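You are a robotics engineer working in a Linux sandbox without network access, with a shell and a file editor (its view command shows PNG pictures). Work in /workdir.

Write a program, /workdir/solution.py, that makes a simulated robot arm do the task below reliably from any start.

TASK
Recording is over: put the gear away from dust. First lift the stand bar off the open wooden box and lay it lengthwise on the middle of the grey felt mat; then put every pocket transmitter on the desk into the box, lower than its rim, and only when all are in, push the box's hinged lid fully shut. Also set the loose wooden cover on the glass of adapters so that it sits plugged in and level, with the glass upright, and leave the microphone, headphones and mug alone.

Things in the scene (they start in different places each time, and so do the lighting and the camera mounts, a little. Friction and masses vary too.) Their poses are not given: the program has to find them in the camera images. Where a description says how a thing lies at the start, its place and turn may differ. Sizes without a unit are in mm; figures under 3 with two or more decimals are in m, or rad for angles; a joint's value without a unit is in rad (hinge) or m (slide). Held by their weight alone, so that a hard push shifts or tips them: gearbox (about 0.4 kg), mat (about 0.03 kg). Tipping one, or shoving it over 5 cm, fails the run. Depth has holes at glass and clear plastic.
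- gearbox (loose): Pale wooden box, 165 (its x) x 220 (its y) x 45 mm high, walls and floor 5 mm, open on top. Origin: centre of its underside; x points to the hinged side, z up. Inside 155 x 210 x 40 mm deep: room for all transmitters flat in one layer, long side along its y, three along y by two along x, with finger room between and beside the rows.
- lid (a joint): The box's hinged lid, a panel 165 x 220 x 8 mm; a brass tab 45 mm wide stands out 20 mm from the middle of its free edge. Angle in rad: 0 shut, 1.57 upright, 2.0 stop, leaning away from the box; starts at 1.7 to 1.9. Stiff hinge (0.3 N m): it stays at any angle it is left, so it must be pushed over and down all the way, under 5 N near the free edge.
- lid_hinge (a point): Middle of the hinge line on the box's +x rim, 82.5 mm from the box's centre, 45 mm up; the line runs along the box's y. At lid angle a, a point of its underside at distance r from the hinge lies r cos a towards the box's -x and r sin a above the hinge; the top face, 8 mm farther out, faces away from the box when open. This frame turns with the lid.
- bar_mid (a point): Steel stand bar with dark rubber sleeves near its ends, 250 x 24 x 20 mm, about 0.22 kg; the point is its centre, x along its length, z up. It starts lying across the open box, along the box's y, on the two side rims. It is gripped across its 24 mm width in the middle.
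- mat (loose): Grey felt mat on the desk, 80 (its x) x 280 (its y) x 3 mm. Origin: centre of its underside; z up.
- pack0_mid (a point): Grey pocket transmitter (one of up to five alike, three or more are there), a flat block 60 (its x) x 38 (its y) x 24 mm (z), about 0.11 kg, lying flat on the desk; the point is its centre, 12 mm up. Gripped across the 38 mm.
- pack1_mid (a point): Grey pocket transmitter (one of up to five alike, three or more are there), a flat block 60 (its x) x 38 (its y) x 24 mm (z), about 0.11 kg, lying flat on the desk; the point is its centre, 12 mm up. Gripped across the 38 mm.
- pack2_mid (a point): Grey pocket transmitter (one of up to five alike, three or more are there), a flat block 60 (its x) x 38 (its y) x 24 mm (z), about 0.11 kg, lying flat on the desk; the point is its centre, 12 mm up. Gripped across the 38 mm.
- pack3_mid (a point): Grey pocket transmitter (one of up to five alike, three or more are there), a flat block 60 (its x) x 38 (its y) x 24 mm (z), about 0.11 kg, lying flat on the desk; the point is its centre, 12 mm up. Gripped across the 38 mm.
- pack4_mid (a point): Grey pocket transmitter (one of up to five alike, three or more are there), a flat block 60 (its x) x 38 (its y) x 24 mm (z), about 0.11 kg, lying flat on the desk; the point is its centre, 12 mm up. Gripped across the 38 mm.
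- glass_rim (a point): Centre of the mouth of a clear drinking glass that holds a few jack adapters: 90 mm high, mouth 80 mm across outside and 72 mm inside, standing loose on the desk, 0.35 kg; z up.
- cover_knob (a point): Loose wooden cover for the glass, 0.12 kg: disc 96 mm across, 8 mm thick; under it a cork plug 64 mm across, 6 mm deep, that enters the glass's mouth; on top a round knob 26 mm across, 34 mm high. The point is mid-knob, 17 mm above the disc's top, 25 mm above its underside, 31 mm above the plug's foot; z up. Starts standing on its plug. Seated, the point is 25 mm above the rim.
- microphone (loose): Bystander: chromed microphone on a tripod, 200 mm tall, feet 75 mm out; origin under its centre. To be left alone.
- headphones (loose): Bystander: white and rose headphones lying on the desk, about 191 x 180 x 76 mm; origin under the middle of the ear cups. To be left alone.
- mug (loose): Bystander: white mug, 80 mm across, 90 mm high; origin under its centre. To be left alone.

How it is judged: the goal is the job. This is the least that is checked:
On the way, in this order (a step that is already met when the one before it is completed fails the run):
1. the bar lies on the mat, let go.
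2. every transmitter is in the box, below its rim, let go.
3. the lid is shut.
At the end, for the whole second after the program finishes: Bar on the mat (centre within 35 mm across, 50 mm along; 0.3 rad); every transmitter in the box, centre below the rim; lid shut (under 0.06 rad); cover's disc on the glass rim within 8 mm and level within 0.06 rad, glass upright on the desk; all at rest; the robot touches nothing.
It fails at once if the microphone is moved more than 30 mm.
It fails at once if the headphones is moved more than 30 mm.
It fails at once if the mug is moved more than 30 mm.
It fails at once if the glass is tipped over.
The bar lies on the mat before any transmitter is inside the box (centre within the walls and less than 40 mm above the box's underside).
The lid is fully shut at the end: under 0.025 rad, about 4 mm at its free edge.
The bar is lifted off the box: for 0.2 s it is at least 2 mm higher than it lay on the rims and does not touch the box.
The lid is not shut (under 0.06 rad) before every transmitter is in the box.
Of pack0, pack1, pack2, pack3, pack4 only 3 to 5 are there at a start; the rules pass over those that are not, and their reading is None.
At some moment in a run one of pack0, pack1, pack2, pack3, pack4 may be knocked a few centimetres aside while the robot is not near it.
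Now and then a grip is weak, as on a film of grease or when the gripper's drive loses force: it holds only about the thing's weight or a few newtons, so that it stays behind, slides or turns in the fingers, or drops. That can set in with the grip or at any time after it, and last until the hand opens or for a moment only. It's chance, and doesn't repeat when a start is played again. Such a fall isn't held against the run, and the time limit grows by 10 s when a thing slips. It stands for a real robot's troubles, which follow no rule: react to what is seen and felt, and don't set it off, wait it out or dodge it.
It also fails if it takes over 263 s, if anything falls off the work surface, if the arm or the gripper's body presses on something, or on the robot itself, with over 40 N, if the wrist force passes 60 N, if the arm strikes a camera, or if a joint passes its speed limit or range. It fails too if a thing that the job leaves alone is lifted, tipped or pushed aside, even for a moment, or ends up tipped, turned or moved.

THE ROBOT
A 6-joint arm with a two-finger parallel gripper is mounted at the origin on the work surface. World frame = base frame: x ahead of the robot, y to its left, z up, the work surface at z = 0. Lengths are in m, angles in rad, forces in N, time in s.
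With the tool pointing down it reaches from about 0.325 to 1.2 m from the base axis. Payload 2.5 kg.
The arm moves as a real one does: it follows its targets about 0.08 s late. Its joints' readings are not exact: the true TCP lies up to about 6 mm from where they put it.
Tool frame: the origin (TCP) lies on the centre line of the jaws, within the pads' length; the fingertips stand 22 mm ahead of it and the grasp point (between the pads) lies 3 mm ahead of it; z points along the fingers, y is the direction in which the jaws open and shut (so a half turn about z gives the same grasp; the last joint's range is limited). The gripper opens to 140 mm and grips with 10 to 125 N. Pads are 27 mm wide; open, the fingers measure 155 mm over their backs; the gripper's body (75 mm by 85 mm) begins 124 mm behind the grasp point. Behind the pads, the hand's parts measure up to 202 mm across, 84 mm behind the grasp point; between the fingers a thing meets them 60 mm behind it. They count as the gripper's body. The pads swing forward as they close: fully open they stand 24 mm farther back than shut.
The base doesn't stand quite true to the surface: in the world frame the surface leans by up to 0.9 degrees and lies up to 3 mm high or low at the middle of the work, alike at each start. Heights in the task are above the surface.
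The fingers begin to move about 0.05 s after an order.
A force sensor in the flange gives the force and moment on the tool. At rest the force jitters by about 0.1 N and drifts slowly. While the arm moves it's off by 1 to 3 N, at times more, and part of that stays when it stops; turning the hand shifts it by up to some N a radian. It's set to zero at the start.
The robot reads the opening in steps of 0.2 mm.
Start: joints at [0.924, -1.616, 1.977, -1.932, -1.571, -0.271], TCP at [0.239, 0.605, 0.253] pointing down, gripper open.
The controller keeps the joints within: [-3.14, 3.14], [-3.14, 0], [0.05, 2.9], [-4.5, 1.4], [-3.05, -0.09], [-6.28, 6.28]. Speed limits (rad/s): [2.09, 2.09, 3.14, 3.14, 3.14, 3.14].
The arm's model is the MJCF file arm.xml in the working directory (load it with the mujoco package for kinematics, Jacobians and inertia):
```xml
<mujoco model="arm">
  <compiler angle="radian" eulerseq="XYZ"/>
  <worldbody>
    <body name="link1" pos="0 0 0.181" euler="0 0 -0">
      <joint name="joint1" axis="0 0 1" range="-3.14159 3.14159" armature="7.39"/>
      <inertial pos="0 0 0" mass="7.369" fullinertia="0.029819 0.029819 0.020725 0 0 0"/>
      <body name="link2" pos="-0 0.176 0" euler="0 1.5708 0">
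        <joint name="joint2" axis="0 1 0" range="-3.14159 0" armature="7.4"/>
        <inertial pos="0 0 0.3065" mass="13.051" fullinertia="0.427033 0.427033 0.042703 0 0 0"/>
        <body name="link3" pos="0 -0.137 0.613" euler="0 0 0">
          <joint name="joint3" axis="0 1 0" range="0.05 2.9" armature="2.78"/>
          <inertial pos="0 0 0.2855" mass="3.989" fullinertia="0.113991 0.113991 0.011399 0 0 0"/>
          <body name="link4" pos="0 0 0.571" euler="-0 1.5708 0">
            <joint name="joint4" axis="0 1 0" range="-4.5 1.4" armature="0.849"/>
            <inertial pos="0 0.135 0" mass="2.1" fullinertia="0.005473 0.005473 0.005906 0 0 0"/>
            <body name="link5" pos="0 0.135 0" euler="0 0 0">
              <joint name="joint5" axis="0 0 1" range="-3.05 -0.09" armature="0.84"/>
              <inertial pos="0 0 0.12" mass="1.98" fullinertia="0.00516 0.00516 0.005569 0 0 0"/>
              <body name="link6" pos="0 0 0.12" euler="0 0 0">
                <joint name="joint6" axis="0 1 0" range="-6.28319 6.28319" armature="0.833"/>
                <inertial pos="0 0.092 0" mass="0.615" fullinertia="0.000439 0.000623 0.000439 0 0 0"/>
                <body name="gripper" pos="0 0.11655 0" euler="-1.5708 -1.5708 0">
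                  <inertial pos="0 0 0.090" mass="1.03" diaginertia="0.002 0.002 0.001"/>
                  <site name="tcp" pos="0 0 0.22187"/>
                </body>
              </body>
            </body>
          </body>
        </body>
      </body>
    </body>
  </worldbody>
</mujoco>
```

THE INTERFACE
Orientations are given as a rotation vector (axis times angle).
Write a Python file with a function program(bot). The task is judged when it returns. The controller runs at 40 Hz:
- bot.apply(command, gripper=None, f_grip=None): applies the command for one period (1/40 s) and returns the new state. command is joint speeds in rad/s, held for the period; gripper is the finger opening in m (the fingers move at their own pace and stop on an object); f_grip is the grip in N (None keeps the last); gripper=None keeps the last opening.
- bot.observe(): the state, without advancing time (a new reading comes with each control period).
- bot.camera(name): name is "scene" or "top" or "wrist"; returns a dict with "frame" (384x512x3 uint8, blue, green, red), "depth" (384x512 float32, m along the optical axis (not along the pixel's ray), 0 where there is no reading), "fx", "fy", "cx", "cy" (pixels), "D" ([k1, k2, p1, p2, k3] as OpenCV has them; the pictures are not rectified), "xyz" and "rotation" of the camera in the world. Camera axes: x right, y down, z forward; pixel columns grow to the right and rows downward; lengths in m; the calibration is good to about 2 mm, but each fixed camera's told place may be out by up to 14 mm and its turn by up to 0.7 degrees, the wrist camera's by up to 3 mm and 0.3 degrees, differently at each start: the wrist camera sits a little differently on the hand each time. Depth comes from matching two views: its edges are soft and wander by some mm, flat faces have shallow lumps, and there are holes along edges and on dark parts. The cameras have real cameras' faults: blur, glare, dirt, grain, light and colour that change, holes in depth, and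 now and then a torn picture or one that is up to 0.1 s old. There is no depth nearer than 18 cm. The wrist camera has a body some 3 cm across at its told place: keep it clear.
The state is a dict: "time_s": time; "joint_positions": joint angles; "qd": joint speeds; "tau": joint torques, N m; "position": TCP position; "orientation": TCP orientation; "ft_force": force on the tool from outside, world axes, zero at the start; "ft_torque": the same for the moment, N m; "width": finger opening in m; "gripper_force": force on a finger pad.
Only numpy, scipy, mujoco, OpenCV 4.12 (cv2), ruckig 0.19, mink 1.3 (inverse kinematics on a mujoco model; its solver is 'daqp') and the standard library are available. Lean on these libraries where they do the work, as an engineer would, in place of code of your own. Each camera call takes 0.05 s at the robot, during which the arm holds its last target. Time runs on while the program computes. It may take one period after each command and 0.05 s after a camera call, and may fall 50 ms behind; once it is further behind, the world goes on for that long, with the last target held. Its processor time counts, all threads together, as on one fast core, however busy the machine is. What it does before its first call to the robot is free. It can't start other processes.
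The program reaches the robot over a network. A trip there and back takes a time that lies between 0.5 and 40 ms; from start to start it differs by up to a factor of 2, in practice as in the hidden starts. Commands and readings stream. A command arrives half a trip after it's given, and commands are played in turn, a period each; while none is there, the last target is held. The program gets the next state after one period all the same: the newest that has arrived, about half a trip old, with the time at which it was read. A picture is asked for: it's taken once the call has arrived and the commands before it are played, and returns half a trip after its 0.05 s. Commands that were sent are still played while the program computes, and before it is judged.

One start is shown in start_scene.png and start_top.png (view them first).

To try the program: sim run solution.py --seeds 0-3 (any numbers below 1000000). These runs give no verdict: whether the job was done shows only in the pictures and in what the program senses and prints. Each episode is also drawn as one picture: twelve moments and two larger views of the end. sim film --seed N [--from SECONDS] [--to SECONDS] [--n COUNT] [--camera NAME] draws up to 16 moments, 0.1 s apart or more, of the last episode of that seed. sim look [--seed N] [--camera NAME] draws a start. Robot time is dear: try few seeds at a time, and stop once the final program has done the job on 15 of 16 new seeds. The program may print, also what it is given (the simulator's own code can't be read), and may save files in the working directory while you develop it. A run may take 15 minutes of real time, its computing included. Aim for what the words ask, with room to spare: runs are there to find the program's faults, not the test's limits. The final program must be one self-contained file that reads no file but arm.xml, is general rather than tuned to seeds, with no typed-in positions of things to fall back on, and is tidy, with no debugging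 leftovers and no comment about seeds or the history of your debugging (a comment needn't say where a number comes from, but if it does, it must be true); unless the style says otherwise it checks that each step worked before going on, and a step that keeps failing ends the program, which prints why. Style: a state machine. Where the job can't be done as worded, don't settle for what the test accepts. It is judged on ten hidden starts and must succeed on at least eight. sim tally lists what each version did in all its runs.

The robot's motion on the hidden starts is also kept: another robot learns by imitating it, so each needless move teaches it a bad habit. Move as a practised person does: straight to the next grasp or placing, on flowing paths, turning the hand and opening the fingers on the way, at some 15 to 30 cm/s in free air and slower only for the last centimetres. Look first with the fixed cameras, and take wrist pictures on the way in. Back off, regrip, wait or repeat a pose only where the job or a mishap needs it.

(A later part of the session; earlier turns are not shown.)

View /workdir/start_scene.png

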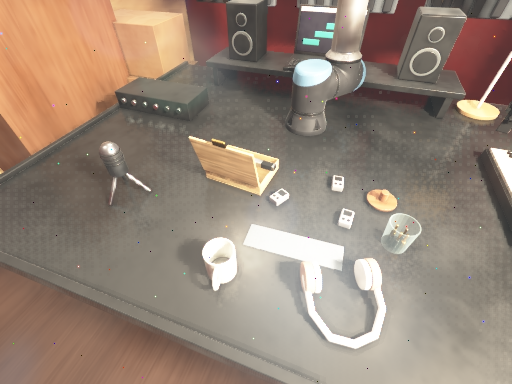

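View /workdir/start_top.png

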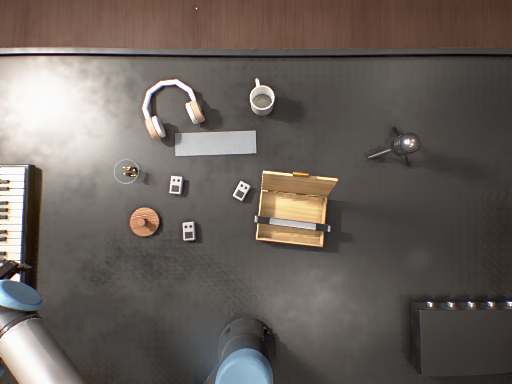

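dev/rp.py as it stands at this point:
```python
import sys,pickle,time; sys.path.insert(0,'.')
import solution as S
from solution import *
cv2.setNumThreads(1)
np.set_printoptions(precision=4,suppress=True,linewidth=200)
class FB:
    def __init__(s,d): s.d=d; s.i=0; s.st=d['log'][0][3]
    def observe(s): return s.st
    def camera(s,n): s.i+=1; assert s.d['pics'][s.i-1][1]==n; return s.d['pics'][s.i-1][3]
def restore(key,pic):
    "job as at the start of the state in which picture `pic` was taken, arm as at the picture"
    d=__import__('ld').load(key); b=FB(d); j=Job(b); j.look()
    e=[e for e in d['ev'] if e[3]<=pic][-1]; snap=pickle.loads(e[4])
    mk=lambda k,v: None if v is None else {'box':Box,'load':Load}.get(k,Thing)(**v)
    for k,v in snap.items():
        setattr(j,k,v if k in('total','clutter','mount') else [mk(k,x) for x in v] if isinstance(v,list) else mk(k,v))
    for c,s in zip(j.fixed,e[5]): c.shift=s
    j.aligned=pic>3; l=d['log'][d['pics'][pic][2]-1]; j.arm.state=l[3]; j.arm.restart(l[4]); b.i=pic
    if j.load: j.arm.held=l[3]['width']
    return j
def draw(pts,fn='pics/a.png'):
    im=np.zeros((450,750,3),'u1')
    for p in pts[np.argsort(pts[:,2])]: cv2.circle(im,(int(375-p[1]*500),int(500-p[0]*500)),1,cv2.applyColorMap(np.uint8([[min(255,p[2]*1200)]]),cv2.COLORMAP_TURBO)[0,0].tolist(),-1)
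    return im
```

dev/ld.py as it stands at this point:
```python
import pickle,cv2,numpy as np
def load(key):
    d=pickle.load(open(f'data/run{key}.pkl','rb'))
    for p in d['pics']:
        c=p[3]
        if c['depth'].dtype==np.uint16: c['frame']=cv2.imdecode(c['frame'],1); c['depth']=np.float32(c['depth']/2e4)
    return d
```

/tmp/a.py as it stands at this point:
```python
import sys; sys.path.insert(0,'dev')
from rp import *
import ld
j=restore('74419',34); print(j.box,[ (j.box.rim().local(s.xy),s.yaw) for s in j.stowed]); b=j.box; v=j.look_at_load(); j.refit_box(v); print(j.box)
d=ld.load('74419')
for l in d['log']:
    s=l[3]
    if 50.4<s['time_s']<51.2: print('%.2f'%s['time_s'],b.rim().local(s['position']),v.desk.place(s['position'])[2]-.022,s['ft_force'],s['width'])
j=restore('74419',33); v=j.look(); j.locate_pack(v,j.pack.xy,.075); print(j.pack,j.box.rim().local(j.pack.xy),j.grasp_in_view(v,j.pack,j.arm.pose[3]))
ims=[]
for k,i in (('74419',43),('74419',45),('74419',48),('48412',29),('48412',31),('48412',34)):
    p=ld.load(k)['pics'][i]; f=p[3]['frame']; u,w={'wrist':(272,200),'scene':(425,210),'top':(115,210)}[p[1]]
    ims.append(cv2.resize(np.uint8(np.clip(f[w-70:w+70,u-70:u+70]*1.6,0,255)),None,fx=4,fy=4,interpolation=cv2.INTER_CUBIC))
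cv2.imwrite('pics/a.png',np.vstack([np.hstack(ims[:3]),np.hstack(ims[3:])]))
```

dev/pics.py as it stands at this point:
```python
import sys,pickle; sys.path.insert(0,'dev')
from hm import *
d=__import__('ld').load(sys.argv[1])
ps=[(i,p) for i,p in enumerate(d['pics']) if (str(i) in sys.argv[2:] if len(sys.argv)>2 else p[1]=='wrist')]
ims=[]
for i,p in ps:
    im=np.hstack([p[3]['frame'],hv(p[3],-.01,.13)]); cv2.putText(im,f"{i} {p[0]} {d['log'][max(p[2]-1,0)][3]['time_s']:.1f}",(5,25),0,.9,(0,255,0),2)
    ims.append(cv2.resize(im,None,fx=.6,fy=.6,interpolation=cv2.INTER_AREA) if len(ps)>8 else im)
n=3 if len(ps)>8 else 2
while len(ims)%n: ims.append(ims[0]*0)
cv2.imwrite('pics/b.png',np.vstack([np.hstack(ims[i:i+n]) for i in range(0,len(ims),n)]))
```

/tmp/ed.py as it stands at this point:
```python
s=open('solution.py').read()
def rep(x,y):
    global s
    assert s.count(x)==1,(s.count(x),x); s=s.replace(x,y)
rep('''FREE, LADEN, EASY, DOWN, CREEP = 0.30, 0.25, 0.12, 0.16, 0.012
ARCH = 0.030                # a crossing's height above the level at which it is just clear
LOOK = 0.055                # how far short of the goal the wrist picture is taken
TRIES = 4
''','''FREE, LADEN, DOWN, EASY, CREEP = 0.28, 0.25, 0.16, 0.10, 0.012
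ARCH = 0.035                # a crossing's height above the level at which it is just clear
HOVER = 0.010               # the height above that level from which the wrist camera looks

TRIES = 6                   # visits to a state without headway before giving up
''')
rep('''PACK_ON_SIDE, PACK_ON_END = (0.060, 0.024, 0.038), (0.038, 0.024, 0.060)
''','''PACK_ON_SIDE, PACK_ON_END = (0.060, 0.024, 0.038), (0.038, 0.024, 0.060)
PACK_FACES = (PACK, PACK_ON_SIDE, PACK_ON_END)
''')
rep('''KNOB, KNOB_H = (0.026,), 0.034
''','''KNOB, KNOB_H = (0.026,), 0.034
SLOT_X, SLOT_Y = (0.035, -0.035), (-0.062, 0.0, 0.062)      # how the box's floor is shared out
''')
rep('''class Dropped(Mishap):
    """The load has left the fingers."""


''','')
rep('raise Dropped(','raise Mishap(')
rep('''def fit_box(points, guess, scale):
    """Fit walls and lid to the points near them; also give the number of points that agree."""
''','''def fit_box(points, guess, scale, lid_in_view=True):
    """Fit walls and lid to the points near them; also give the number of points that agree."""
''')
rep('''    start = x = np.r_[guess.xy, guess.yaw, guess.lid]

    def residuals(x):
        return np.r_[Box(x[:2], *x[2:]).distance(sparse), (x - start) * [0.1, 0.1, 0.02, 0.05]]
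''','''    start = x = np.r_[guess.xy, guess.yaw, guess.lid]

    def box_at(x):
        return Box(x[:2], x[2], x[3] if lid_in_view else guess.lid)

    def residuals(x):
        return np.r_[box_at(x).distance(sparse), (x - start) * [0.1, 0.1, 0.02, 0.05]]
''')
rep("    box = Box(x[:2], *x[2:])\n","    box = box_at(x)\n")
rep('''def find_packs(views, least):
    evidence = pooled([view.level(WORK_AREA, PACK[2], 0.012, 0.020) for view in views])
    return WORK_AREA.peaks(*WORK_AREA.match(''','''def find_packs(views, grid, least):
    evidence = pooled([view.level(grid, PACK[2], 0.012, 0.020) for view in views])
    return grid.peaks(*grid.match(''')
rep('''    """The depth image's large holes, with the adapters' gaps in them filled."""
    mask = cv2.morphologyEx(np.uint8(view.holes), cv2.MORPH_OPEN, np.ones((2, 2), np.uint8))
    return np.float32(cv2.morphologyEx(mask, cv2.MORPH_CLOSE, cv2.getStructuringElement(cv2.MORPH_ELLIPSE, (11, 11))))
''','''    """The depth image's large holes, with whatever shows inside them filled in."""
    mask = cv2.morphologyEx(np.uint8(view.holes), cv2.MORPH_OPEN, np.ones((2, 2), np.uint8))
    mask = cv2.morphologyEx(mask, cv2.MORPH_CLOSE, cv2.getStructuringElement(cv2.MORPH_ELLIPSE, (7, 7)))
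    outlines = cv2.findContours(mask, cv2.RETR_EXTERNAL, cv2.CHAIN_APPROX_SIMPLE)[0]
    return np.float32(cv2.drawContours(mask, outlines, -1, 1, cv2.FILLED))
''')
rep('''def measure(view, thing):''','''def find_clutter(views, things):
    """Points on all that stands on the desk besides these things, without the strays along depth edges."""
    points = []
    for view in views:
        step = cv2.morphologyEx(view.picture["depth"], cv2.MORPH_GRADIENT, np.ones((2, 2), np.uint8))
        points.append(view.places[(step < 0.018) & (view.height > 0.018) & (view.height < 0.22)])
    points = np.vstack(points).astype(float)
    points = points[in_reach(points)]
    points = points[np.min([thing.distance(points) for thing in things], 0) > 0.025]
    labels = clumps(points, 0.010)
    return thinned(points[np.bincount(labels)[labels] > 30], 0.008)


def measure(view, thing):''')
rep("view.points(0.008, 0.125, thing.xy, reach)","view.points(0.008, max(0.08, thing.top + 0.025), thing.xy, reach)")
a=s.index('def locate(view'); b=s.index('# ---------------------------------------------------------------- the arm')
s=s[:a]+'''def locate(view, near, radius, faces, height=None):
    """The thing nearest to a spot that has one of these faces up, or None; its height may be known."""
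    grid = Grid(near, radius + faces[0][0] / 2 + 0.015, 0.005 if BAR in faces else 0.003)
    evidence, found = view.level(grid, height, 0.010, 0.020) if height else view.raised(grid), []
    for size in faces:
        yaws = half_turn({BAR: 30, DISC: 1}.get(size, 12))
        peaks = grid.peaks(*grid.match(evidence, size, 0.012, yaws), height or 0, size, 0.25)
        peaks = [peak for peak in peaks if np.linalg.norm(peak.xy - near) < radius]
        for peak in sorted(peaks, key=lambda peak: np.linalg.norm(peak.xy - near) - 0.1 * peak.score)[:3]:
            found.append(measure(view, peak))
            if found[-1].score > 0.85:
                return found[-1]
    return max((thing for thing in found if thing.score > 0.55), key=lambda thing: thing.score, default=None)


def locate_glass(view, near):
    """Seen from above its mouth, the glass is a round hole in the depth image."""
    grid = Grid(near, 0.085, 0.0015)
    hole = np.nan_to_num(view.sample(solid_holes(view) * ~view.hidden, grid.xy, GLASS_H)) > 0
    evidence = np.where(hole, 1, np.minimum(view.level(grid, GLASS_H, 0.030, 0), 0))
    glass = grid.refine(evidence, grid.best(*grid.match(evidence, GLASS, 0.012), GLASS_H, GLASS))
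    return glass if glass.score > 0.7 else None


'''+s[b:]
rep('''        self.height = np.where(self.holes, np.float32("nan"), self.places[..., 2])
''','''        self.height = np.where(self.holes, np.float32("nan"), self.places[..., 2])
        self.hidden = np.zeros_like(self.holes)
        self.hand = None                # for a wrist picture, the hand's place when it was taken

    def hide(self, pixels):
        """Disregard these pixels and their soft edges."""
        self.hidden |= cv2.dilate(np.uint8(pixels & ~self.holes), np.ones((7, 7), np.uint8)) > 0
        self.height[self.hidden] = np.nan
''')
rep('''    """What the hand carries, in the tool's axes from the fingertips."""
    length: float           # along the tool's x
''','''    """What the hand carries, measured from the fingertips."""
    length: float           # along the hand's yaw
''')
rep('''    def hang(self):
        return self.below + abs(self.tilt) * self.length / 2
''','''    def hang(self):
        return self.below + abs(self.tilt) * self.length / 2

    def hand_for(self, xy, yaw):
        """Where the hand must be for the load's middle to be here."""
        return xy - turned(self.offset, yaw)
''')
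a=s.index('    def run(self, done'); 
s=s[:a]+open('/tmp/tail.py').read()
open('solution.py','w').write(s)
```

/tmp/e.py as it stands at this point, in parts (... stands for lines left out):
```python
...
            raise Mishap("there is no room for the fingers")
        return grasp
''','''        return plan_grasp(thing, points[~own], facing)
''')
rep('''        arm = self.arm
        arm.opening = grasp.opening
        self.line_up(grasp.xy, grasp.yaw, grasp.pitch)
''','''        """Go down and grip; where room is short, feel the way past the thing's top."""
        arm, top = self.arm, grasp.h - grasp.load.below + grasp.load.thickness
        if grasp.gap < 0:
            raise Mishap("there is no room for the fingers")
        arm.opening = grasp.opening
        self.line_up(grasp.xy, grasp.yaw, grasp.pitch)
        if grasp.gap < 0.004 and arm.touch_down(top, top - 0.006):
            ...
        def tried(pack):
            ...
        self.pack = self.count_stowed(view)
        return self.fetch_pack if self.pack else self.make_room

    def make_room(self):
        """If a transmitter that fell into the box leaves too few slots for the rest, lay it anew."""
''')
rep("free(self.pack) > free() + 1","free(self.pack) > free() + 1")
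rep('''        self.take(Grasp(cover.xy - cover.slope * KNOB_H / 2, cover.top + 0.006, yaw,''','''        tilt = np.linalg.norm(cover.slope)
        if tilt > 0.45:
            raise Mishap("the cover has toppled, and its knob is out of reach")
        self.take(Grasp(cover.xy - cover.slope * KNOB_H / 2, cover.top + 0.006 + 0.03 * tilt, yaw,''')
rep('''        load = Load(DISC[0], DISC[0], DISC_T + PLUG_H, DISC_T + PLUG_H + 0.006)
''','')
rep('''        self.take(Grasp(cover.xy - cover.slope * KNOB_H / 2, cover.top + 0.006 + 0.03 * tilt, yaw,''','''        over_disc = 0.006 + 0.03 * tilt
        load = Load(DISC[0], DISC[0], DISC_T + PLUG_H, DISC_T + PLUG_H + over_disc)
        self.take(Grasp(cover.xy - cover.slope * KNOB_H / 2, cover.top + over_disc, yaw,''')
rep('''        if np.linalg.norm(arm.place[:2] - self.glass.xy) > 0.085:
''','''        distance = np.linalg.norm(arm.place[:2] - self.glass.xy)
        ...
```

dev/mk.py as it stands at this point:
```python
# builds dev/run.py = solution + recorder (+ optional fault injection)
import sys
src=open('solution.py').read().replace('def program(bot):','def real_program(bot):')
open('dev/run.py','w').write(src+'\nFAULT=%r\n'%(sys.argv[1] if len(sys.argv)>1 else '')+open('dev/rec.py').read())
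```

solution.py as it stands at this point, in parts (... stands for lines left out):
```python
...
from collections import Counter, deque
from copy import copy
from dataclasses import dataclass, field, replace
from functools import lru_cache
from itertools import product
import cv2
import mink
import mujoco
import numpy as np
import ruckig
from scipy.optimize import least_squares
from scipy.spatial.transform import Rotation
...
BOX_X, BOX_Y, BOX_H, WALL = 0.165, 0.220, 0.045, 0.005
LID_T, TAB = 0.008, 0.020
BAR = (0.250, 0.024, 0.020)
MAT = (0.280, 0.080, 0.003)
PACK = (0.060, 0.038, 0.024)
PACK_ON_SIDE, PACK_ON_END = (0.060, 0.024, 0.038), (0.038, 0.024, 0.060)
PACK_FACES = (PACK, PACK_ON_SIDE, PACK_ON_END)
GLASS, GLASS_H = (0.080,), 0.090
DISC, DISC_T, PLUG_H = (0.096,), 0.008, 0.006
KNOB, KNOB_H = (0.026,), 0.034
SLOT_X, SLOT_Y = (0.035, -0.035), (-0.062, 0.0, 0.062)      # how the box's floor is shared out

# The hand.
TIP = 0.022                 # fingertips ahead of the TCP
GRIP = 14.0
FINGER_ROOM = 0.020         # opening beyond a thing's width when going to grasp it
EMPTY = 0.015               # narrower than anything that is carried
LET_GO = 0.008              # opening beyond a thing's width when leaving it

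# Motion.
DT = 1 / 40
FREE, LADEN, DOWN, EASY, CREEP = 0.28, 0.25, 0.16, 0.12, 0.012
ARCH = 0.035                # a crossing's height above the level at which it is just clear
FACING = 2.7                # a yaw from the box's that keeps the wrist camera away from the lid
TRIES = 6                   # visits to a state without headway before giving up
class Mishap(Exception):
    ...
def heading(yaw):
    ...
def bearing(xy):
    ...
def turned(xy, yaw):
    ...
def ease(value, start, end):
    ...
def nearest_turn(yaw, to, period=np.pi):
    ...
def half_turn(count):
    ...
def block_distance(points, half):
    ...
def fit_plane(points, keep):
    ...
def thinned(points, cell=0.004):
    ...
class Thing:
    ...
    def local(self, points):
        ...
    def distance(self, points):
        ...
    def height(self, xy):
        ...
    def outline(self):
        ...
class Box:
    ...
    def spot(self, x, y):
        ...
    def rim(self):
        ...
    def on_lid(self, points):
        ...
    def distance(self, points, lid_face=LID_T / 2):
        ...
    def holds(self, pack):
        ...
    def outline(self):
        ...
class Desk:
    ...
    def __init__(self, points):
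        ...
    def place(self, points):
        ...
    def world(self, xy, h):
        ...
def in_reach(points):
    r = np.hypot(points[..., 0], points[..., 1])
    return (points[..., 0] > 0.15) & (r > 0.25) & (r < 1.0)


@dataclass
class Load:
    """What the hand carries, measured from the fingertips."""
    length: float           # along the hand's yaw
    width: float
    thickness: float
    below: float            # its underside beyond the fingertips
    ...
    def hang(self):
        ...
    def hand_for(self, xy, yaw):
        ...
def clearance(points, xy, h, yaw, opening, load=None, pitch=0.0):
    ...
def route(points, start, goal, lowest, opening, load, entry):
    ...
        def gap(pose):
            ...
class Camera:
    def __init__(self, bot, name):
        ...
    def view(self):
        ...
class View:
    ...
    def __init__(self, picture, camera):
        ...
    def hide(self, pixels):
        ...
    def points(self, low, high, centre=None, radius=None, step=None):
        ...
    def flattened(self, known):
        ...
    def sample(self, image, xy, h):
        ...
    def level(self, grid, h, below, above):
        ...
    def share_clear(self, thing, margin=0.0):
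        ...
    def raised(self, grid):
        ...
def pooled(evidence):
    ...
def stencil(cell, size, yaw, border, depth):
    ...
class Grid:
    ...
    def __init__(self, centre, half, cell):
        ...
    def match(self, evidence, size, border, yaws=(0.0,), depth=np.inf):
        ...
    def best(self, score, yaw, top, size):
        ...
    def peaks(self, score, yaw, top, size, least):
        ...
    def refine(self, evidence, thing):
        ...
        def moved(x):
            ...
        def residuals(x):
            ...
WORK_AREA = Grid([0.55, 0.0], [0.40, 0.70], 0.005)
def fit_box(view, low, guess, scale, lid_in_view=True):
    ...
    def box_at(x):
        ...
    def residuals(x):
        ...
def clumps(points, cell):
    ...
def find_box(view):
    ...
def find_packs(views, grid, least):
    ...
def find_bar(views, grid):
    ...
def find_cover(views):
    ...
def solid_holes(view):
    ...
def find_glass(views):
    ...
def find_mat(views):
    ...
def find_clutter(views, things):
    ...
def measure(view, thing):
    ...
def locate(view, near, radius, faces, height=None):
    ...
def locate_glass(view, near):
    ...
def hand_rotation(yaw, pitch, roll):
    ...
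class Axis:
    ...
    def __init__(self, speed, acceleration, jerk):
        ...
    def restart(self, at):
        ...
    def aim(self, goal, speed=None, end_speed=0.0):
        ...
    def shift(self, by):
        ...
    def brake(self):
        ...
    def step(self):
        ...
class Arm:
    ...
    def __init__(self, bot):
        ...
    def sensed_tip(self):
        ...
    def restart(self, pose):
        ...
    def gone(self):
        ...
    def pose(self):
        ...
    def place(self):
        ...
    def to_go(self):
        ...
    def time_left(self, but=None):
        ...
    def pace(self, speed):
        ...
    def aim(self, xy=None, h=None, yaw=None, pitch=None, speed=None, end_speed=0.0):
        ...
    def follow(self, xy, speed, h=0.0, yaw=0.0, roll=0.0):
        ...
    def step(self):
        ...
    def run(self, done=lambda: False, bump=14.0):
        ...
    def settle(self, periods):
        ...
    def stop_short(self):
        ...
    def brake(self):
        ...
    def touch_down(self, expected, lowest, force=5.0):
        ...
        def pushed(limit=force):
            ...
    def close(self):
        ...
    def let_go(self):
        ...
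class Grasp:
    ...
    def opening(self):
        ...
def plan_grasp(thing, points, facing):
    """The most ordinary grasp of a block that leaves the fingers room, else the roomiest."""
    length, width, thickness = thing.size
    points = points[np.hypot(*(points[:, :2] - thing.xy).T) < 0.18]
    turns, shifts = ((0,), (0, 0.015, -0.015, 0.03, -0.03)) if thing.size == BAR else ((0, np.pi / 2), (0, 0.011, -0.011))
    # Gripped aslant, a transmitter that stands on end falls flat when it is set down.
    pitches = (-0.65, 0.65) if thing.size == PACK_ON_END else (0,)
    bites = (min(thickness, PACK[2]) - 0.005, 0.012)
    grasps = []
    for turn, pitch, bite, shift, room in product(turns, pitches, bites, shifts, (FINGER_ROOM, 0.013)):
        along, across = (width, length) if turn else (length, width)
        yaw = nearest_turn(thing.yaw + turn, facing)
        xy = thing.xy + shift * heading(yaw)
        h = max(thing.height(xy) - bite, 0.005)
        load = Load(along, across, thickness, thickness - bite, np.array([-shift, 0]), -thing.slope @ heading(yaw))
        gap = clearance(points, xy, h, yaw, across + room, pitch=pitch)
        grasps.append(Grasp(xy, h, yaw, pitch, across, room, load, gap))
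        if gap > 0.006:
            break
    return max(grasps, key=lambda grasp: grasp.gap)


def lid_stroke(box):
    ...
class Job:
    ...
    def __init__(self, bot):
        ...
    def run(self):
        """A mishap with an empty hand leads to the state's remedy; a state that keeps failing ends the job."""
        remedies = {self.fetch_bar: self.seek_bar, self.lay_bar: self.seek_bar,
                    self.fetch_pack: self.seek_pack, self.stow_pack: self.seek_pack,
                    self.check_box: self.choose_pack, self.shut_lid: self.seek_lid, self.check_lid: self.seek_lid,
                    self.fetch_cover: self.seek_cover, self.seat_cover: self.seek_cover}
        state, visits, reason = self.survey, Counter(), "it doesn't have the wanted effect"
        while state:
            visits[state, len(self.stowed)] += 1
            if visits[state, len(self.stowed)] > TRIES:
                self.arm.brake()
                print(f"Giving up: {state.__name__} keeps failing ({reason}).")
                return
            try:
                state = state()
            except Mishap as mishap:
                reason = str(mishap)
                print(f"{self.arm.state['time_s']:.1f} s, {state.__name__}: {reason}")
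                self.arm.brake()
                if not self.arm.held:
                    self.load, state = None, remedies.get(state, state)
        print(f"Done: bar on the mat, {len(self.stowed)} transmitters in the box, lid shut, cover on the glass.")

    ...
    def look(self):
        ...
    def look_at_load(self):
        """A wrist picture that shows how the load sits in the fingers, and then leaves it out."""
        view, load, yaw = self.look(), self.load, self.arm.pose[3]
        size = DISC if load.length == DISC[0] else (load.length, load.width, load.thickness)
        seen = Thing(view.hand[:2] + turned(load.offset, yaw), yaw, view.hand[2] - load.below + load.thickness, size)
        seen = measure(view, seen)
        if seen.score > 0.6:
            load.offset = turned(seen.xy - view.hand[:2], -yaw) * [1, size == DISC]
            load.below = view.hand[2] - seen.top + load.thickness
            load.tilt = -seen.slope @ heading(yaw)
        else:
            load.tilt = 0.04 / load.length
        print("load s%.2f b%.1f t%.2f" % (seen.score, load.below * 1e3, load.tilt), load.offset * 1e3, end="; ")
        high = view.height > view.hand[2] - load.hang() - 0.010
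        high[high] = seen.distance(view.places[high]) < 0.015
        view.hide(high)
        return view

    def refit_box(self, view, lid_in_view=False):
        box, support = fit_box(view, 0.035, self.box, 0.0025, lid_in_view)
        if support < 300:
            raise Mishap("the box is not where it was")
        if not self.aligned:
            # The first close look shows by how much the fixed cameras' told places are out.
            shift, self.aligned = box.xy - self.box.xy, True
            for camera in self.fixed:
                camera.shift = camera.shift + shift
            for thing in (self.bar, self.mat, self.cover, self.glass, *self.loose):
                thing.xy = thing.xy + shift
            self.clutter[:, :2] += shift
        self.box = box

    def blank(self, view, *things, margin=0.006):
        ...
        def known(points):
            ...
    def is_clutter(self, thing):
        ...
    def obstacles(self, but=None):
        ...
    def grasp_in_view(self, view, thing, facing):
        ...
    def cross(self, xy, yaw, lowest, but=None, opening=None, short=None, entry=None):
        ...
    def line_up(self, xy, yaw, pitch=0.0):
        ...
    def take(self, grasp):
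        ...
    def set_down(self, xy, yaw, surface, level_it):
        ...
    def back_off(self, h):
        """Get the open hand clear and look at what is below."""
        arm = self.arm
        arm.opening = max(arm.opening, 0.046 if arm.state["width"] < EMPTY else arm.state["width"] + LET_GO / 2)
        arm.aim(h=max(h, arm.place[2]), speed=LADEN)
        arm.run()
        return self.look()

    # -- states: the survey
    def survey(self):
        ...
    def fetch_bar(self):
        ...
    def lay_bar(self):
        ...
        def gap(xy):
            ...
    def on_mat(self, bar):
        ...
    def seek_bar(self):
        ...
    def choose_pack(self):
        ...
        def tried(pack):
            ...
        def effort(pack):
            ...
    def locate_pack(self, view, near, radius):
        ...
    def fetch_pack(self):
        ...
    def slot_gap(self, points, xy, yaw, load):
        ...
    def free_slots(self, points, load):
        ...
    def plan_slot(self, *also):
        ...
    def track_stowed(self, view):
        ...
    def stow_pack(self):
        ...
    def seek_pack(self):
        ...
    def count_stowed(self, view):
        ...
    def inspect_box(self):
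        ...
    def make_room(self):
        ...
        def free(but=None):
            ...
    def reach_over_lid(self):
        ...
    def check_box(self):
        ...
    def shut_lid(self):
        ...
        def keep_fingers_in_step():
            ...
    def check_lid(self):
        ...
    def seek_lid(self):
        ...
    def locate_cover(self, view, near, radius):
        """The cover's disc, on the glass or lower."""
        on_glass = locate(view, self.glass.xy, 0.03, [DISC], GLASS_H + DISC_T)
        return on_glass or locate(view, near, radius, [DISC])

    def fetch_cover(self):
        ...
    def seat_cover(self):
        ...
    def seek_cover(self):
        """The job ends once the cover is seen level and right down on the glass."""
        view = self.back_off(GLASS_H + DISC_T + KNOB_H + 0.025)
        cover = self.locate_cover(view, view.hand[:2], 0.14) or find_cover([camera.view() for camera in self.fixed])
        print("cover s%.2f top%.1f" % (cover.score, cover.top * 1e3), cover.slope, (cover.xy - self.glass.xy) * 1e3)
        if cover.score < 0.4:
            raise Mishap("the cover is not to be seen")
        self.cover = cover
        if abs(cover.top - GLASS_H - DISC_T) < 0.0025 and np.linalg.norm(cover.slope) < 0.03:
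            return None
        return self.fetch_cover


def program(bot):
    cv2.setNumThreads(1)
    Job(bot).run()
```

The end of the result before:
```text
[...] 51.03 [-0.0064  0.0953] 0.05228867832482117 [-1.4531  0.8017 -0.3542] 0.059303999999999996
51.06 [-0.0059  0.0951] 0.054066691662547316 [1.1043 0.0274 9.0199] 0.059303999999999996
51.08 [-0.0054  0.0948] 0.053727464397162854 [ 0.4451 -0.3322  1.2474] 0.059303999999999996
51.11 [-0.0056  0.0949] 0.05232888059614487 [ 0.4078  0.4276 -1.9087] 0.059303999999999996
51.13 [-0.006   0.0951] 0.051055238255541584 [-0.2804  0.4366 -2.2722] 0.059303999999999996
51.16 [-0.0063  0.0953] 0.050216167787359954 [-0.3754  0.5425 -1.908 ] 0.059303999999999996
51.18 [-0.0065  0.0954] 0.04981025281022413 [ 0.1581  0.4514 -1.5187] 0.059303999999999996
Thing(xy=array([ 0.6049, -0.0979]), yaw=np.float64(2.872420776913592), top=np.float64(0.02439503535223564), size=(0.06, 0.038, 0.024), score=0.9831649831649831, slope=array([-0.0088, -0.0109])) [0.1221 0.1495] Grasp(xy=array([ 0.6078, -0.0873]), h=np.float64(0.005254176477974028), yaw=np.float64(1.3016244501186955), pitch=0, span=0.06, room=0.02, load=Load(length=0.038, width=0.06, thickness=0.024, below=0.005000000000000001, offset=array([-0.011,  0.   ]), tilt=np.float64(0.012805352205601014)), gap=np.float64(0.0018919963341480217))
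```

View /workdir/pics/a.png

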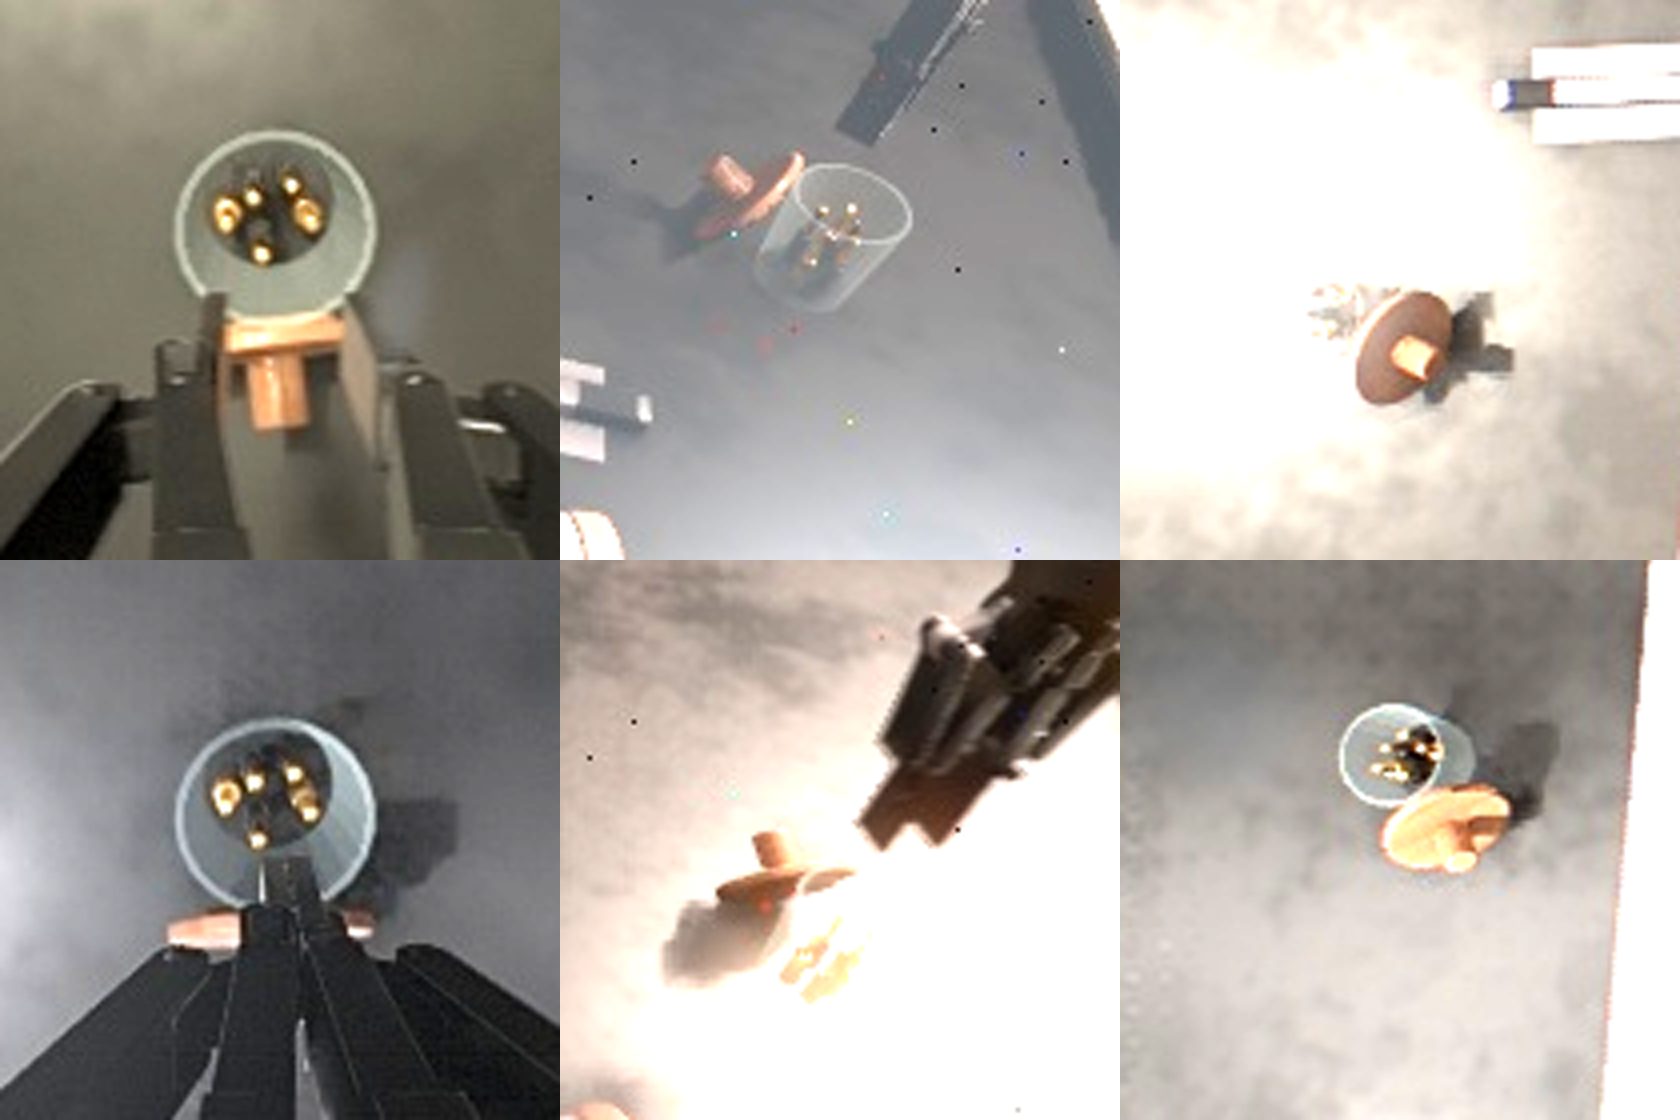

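```bash
cd /workdir; cat > /tmp/a.py <<'E'
import sys; sys.path.insert(0,'dev')
from rp import *
import ld
for key in ('74419','48412','85673','75772','23587','16968'):
  d=ld.load(key); out=[]
  for i,p in enumerate(d['pics']):
    if p[1]=='wrist' and (p[0] in('fetch_bar','check_box') or p[0]=='stow_pack' and d['pics'][i-1][0]!='stow_pack'):
        j=restore(key,i); b=j.box; v=j.look_at_load() if j.load else j.look()
        n,s=fit_box(v,.035,b,.0025,p[0]=='fetch_bar'); P=v.points(.035,.22,b.xy,.24); P=P[b.distance(P)<.04]
        W=P[(P[:,2]<.05)&(n.distance(P,0)<.005)]; L=n.rim().local(W)
        out.append('%s%d d%.0f new%d old%d all%d X%d Y%d'%(p[0][:2],i,1e3*np.linalg.norm(n.xy-b.xy),s,(b.distance(P,0)<.005).sum(),len(P),(abs(L[:,0])>.075).sum(),(abs(L[:,1])>.102).sum()))
  print('\r'+key,' | '.join(out))
E
python /tmp/a.py | sed 's/.*\r//'; python dev/pics.py 74419 34 35
```

View /workdir/pics/b.png

```text
74419 fe3 d19 new5448 old259 all6381 X717 Y376 | fe7 d1 new4125 old4127 all5066 X623 Y305 | fe9 d1 new4449 old4440 all5314 X549 Y279 | st15 d2 new5274 old5224 all5531 X845 Y953 | st24 d1 new2312 old2306 all2501 X733 Y623 | st29 d2 new7740 old7758 all8110 X945 Y786 | st34 d24 new498 old490 all593 X170 Y0 | ch39 d2 new2521 old2426 all2751 X377 Y284
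48412 fe3 d6 new10330 old6498 all11692 X935 Y449 | fe5 d5 new268 old253 all344 X64 Y206 | st11 d0 new4344 old4354 all4655 X777 Y899 | st16 d1 new9592 old9594 all9998 X1101 Y866 | st21 d1 new13450 old13480 all13890 X1310 Y1176 | ch25 d3 new3584 old3569 all3897 X444 Y321
85673 fe3 d7 new11285 old10728 all12629 X1059 Y548 | fe7 d3 new7776 old7647 all8812 X711 Y429 | st13 d1 new4496 old4519 all4764 X726 Y912 | st18 d1 new2754 old2739 all2991 X766 Y671 | st25 d1 new8235 old8232 all8625 X1007 Y814 | st30 d1 new4340 old4358 all4748 X756 Y624 | ch34 d4 new3518 old3412 all3829 X420 Y334
75772 fe3 d5 new7424 old7096 all8760 X846 Y391 | fe5 d3 new5211 old5183 all6099 X581 Y406 | st11 d2 new5564 old5578 all5804 X841 Y985 | st16 d1 new2646 old2633 all2876 X795 Y633 | st21 d1 new7904 old7939 all8250 X1020 Y812 | st24 d0 new8736 old8719 all9044 X1009 Y780 | st29 d1 new6412 old6442 all6800 X857 Y667 | ch33 d5 new2611 old2498 all2795 X429 Y256
23587 fe3 d8 new14490 old13900 all15976 X1051 Y534 | st9 d1 new5410 old5446 all5796 X893 Y940 | st14 d1 new2296 old2300 all2517 X800 Y652 | st19 d1 new3406 old3418 all3724 X253 Y229 | ch23 d2 new3950 old3950 all4278 X453 Y342
16968 fe3 d23 new11380 old11046 all12502 X737 Y371 | st11 d4 new3638 old3368 all3963 X689 Y839 | st16 d1 new4516 old4503 all4820 X812 Y934 | st21 d4 new12905 old12606 all13200 X1725 Y972 | ch25 d8 new3660 old813 all3954 X442 Y318
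```

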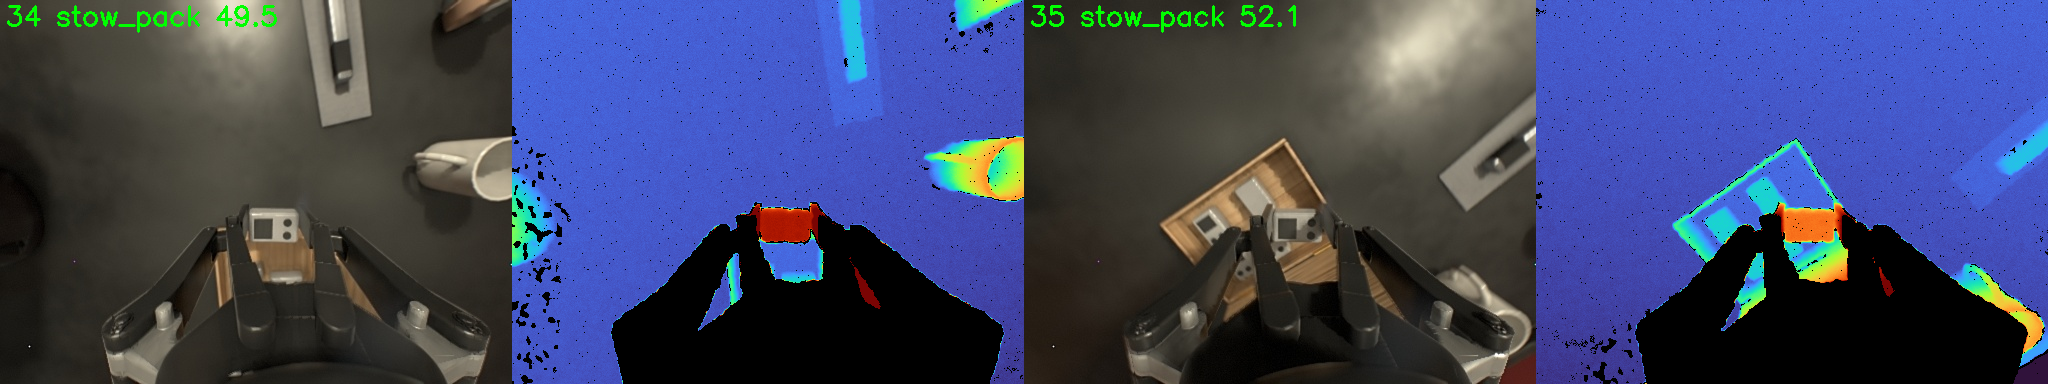

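```bash
cd /workdir; cat > /tmp/e.py <<'E'
exec(open('dev/ed.py').read())
between("        box, support = fit_box(view, 0.035, self.box, 0.0025, lid_in_view)","            # The first close look",'''        """A picture that doesn't show walls of both directions can't fix the box, and changes nothing."""
        box = fit_box(view, 0.035, self.box, 0.0025, lid_in_view)[0]
        points = view.points(0.035, BOX_H + 0.005, box.xy, 0.15)
        from_corner = np.array([BOX_X, BOX_Y]) / 2 - np.abs(box.rim().local(points[box.distance(points) < 0.005]))
        if np.sum(from_corner > 0.010, axis=0).min() < 120:
            if not self.aligned:
                raise Mishap("the box is not where it was seen")
            return
        if not self.aligned:
''')
rep("return self.below + abs(self.tilt) * self.length / 2","return self.below + self.tilt * self.offset[0] + abs(self.tilt) * self.length / 2")
rep("    def hang(self):\n",'    def hang(self):\n        """Its lowest point beyond the fingertips."""\n')
rep("# its underside beyond the fingertips","# its underside beyond the fingertips, where they hold it")
between("        seen = Thing(view.hand[:2] + turned(load.offset","        high = view.height >",'''        top = view.hand[2] - load.below - load.tilt * load.offset[0] + load.thickness
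        seen = Thing(view.hand[:2] + turned(load.offset, yaw), yaw, top, size)
        if view.share_clear(replace(seen, top=top - 0.035)) > 0.5:
            self.arm.held = None
            raise Mishap("it is no longer in the fingers")
        seen = measure(view, seen)
        if seen.score > 0.6:
            load.offset = turned(seen.xy - view.hand[:2], -yaw) * [1, size == DISC]
            load.below = view.hand[2] - seen.height(view.hand[:2]) + load.thickness
            load.tilt = -seen.slope @ heading(yaw)
        else:
            # It has turned too far to be measured: allow for a low-hanging end.
            load.tilt = 0.05 / load.length
        print("load s%.2f b%.1f t%.2f" % (seen.score, load.below * 1e3, load.tilt), load.offset * 1e3, end="; ")
''')
between("    # Gripped aslant, a transmitter","    bites =",'''    # Gripped well aslant, a transmitter that stands on end falls flat when it is set down.
    pitches = (-0.65, 0.65) if thing.size == PACK_ON_END else (0, -0.25, 0.25)
''')
rep("for turn, pitch, bite, shift, room in product(turns, pitches,","for pitch, turn, bite, shift, room in product(pitches, turns,")
rep('''        h = max(thing.height(xy) - bite, 0.005)
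        load = Load(along, across, thickness, thickness - bite, np.array([-shift, 0]), -thing.slope @ heading(yaw))
''','''        h = max(thing.height(xy) - bite, 0.005) + 0.014 * abs(np.sin(pitch))
        load = Load(along, across, thickness, h - thing.height(xy) + thickness, np.array([-shift, 0]),
                    np.tan(pitch) - thing.slope @ heading(yaw))
''')
rep('''def locate_glass(view, near):''','''def locate_leaning_cover(points):
    """The middle and the normal of the cover's top face, if these points are a cover with its knob up."""
    if len(points) < 200:
        return None
    plane = fit_plane(points, np.ones(len(points), bool))
    normal = np.r_[-plane[:2], 1] / np.linalg.norm(np.r_[plane[:2], 1])
    axes = Rotation.align_vectors([normal], [[0, 0, 1]])[0].as_matrix()
    local = (points - [0, 0, plane[2]]) @ axes
    face = local[np.abs(local[:, 2]) < 0.003, :2]
    face = face[np.linalg.norm(face - np.median(face, axis=0), axis=1) < 0.7 * DISC[0]]
    if len(face) < 200:
        return None
    middle, radius = cv2.minEnclosingCircle(np.float32(face))
    knob = (np.linalg.norm(local[:, :2] - middle, axis=1) < KNOB[0]) & (local[:, 2] > KNOB_H / 2)
    if abs(radius - DISC[0] / 2) > 0.008 or knob.sum() < 20:
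        return None
    return axes @ np.r_[middle, 0] + [0, 0, plane[2]], normal


def locate_glass(view, near):''')
rep('''        tilt = np.linalg.norm(cover.slope)
        if tilt > 0.45:
            raise Mishap("the cover has toppled, and its knob is out of reach")
        over_disc = 0.006 + 0.03 * tilt
''','''        over_disc = 0.006 + 0.03 * np.linalg.norm(cover.slope)
''')
rep('''        """The cover's disc, on the glass or lower."""
        on_glass = locate(view, self.glass.xy, 0.03, [DISC], GLASS_H + DISC_T)
        return on_glass or locate(view, near, radius, [DISC])
''','''        """The cover's disc, lying about level on the glass or lower."""
        cover = locate(view, self.glass.xy, 0.03, [DISC], GLASS_H + DISC_T) or locate(view, near, radius, [DISC])
        return cover if cover and np.linalg.norm(cover.slope) < 0.4 else None
''')
between('''        cover = self.locate_cover(view, view.hand[:2], 0.14) or''',"def program",'''        cover = self.locate_cover(view, view.hand[:2], 0.14)
        if not cover:
            cover = find_cover([self.blank(camera.view(), self.bar) for camera in self.fixed])
            if cover.score < 0.6 or self.is_clutter(cover):
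                return self.right_cover
        print("cover s%.2f top%.1f" % (cover.score, cover.top * 1e3), cover.slope, (cover.xy - self.glass.xy) * 1e3)
        self.cover = cover
        if abs(cover.top - GLASS_H - DISC_T) < 0.0025 and np.linalg.norm(cover.slope) < 0.03:
            return None
        return self.fetch_cover

    def right_cover(self):
        """A fallen cover may lean on the glass: draw it away by the knob and let it tip onto its plug."""
        arm, yaw = self.arm, self.arm.pose[3]
        self.cross(self.glass.xy - 0.16 * heading(yaw), yaw, GLASS_H + 0.04, opening=KNOB[0] + FINGER_ROOM)
        arm.run()
        view = self.blank(self.look(), self.bar)
        if cover := self.locate_cover(view, view.hand[:2], 0.14):
            self.cover = cover
            return self.fetch_cover
        points = view.points(0.008, 0.11, self.glass.xy, 0.14, step=0.008)
        found = locate_leaning_cover(points[self.glass.distance(points) > -0.005])
        print("leaning", found)
        if not found:
            raise Mishap("the cover is not to be seen with its knob up")
        middle, normal = found
        knob, away = middle + 0.030 * normal, heading(bearing(normal))
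        yaw = nearest_turn(bearing(-normal), yaw)
        self.take(Grasp(knob[:2], knob[2] - 0.010, yaw, 0, KNOB[0], FINGER_ROOM, Load(*2 * DISC, DISC_T, 0.0)))
        arm.aim(xy=knob[:2] + 0.07 * away, h=arm.place[2] + 0.003)
        arm.run()
        arm.let_go()
        self.load = None
        return self.seek_cover


''')
rep("self.seat_cover: self.seek_cover}","self.seat_cover: self.seek_cover,\n                    self.right_cover: self.seek_cover}")
rep('''        """Go down and grip; where room is short, feel the way past the thing's top."""''','''        """Go down and grip; where room is short, feel the way past the thing's top."""''')
rep('''        arm.opening = max(arm.opening, 0.046 if arm.state["width"] < EMPTY else arm.state["width"] + LET_GO / 2)
        arm.aim(h=max(h, arm.place[2]), speed=LADEN)
        arm.run()
''','''        arm.opening = max(arm.opening, 0.046 if arm.state["width"] < EMPTY else arm.state["width"] + LET_GO / 2)
        arm.aim(h=max(h, arm.place[2]), speed=LADEN)
        arm.run(lambda: arm.time_left() == 0)
        while abs(arm.state["width"] - arm.opening) > 0.005 and arm.state["gripper_force"] < 1:
            arm.step()
''')
rep("arm.run(lambda: arm.time_left() == 0)\n        while abs","arm.run()\n        while abs")
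rep('''        while abs(arm.state["width"] - arm.opening) > 0.005 and arm.state["gripper_force"] < 1:
            arm.step()
''','''        arm.settle(int(abs(arm.state["width"] - arm.opening) / FINGER_SPEED / DT))
''')
rep("GRIP = 14.0\n","GRIP = 14.0\nFINGER_SPEED = 0.20\n")
save()
r=open('dev/rec.py').read().replace("'make')","'make','right')"); open('dev/rec.py','w').write(r)
E
python /tmp/e.py; python dev/mk.py lay_bar:1:45:95,stow_pack:2:55:100,seat_cover:1:44:62; sim run dev/run.py --seeds 21,22,24,25 | grep -v drawn
```

```text
seed 21: ran (72.06 s, 2.07 s of it while the program computed)
  peaks (forces smoothed over 0.04 s; joint_speed as a share of its limit): {'wrist_N': 16.27, 'joint_speed': 0.65}
  printed:
    take w23.0 g16 gap35 room20;   INJECT drop at [ 0.507 -0.028  0.1  ]
    7.1 s, lay_bar: it slipped out of the fingers
    take w23.0 g17 gap76 room20; load s0.99 b7.4 t0.09 [-1.132 -0.   ]; down True -0.4
    take w37.5 g14 gap50 room20; load s0.98 b5.2 t-0.00 [ 0.85 -0.  ]; clear 1.00 [ 35. -62.]; down True -0.1
    take w37.3 g14 gap22 room20;   INJECT drop at [ 0.446 -0.167  0.1  ]
    25.1 s, stow_pack: it is no longer in the fingers
    take w37.3 g15 gap100 room20; load s0.99 b5.3 t-0.00 [1.138 0.   ]; clear 0.99 [-35. -62.]; down True -0.2
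    take w37.3 g15 gap91 room20; load s0.99 b5.2 t0.00 [0.749 0.   ]; clear 1.00 [35.  0.]; down True 4.5
    take w59.1 g15 gap29 room20; load s0.98 b8.4 t-0.22 [-0.987  0.   ]; clear 0.39 [-25.2  72. ]; down True 4.3
    lid True -8.4; lid angle 0.0031 18288 slide [-7.358  1.483]
    take w25.0 g16 gapinf room20; load s0.95 b20.3 t0.00 [0.206 0.167];   INJECT drop at [0.446 0.419 0.156]
    62.0 s, seat_cover: it slipped out of the fingers
    leaning None
    64.3 s, right_cover: the cover is not to be seen with its knob up
    leaning None
    65.6 s, right_cover: the cover is not to be seen with its knob up
    leaning None
    66.8 s, right_cover: the cover is not to be seen with its knob up
    leaning None
    68.1 s, right_cover: the cover is not to be seen with its knob up
    leaning None
    69.3 s, right_cover: the cover is not to be seen with its knob up
    leaning None
    70.6 s, right_cover: the cover is not to be seen with its knob up
    Giving up: seek_cover keeps failing (the cover is not to be seen with its knob up).
    KEY 74419 survey@0 fetch_bar@0 lay_bar@6 seek_bar@8 fetch_bar@8 lay_bar@11 fetch_pack@14 stow_pack@17 fetch_pack@20 stow_pack@24 seek_pack@26 make_room@26 fetch_pack@26 stow_pack@29 fetch_pack@33 stow_pack@37 fetch_pack@41 fetch_pack@43 stow_pack@45 check_box@51 shut_lid@53 check_lid@57 fetch_cover@57 seat_cover@60 seek_cover@62 right_cover@63 seek_cover@64 right_cover@65 seek_cover@66 right_cover@66 seek_cover@67 right_cover@67 seek_cover@68 right_cover@69 seek_cover@69 right_cover@70
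seed 22: ran (54.76 s, 1.72 s of it while the program computed)
  peaks (forces smoothed over 0.04 s; joint_speed as a share of its limit): {'wrist_N': 17.28, 'joint_speed': 0.58}
  printed:
    take w23.2 g17 gap63 room20;   INJECT drop at [0.554 0.089 0.1  ]
    7.8 s, lay_bar: it slipped out of the fingers
    take w23.5 g16 gap30 room20; load s0.99 b4.5 t-0.11 [-0.731 -0.   ]; down True 1.5
    take w37.6 g14 gap54 room20; load s0.99 b4.5 t0.01 [0.04 0.  ]; clear 0.99 [ 35. -62.];   INJECT drop at [ 0.484 -0.211  0.102]
    19.5 s, stow_pack: it slipped out of the fingers
    take w37.3 g14 gap100 room20; load s1.00 b4.5 t-0.00 [0.23 0.  ]; clear 0.99 [35. 62.]; down True 0.6
    take w37.5 g14 gap100 room20; load s1.00 b4.5 t-0.00 [0.928 0.   ]; clear 0.99 [-35.  62.]; down True 0.6
    lid True -2.5; lid angle 0.0090 17413 slide [-12.003   0.987]
    take w25.0 g16 gapinf room20; load s0.98 b19.7 t-0.00 [ 0.449 -0.675];   INJECT drop at [0.485 0.403 0.158]
    44.8 s, seat_cover: it slipped out of the fingers
    leaning None
    47.0 s, right_cover: the cover is not to be seen with its knob up
    leaning None
    48.2 s, right_cover: the cover is not to be seen with its knob up
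    leaning None
    49.5 s, right_cover: the cover is not to be seen with its knob up
    leaning None
    50.7 s, right_cover: the cover is not to be seen with its knob up
    leaning None
    52.0 s, right_cover: the cover is not to be seen with its knob up
    leaning None
    53.2 s, right_cover: the cover is not to be seen with its knob up
    Giving up: seek_cover keeps failing (the cover is not to be seen with its knob up).
    KEY 48412 survey@0 fetch_bar@0 lay_bar@6 seek_bar@8 fetch_bar@9 lay_bar@11 fetch_pack@13 stow_pack@17 seek_pack@20 make_room@20 fetch_pack@20 stow_pack@23 fetch_pack@26 stow_pack@30 check_box@33 shut_lid@36 check_lid@39 fetch_cover@39 seat_cover@43 seek_cover@45 right_cover@46 seek_cover@47 right_cover@48 seek_cover@48 right_cover@49 seek_cover@49 right_cover@50 seek_cover@51 right_cover@51 seek_cover@52 right_cover@53
seed 24: ran (47.44 s, 1.62 s of it while the program computed)
  peaks (forces smoothed over 0.04 s; joint_speed as a share of its limit): {'wrist_N': 23.05, 'joint_speed': 0.63}
  printed:
    take w23.2 g17 gap55 room20;   INJECT drop at [ 0.578 -0.057  0.1  ]
    7.2 s, lay_bar: it slipped out of the fingers
    take w23.2 g17 gap55 room20; load s1.00 b4.6 t0.19 [-0.495  0.   ]; down True 1.6
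    take w37.3 g15 gap23 room20;   INJECT drop at [ 0.582 -0.164  0.1  ]
    18.4 s, stow_pack: it is no longer in the fingers
    take w37.5 g14 gap100 room20; load s1.00 b4.2 t-0.01 [-1.651  0.   ]; clear 1.00 [ 35. -62.]; down True 0.7
    take w37.3 g14 gap100 room20; load s1.00 b4.4 t0.00 [0.31 0.  ]; clear 1.00 [-35. -62.]; down True 1.0
    lid True -1.6; lid angle 0.0107 17019 slide [-13.338   1.15 ]
    take w25.2 g15 gapinf room20; load s0.98 b19.5 t-0.00 [0.06  2.335];   INJECT drop at [0.534 0.376 0.133]
      HIGH FORCE seat_cover 45.3167 [-4.143 -0.506 30.37 ]
    down True 12.9
      HIGH FORCE seek_cover 45.7917 [ 3.384  2.848 -1.263]
    cover s0.98 top99.3 [-0.002  0.001] [ 0.567 -0.326]
    Done: bar on the mat, 3 transmitters in the box, lid shut, cover on the glass.
    KEY 40413 survey@0 fetch_bar@0 lay_bar@6 seek_bar@8 fetch_bar@8 lay_bar@10 fetch_pack@13 stow_pack@16 seek_pack@19 make_room@19 fetch_pack@19 stow_pack@22 fetch_pack@25 stow_pack@29 check_box@33 shut_lid@36 check_lid@39 fetch_cover@39 seat_cover@44 seek_cover@45
seed 25: stopped at 8.51 s: the force at the wrist passed 60 N (8.51 s, 1.05 s of it while the program computed)
  peaks (forces smoothed over 0.04 s; joint_speed as a share of its limit): {'wrist_N': 72.53, 'joint_speed': 0.39}
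  printed:
    take w23.2 g17 gap73 room20; load s1.00 b4.7 t0.00 [-1.939  0.   ];   INJECT drop at [ 0.537 -0.019  0.041]
      HIGH FORCE lay_bar 8.4917 [ 4.353  5.764 63.475]
4 run
```

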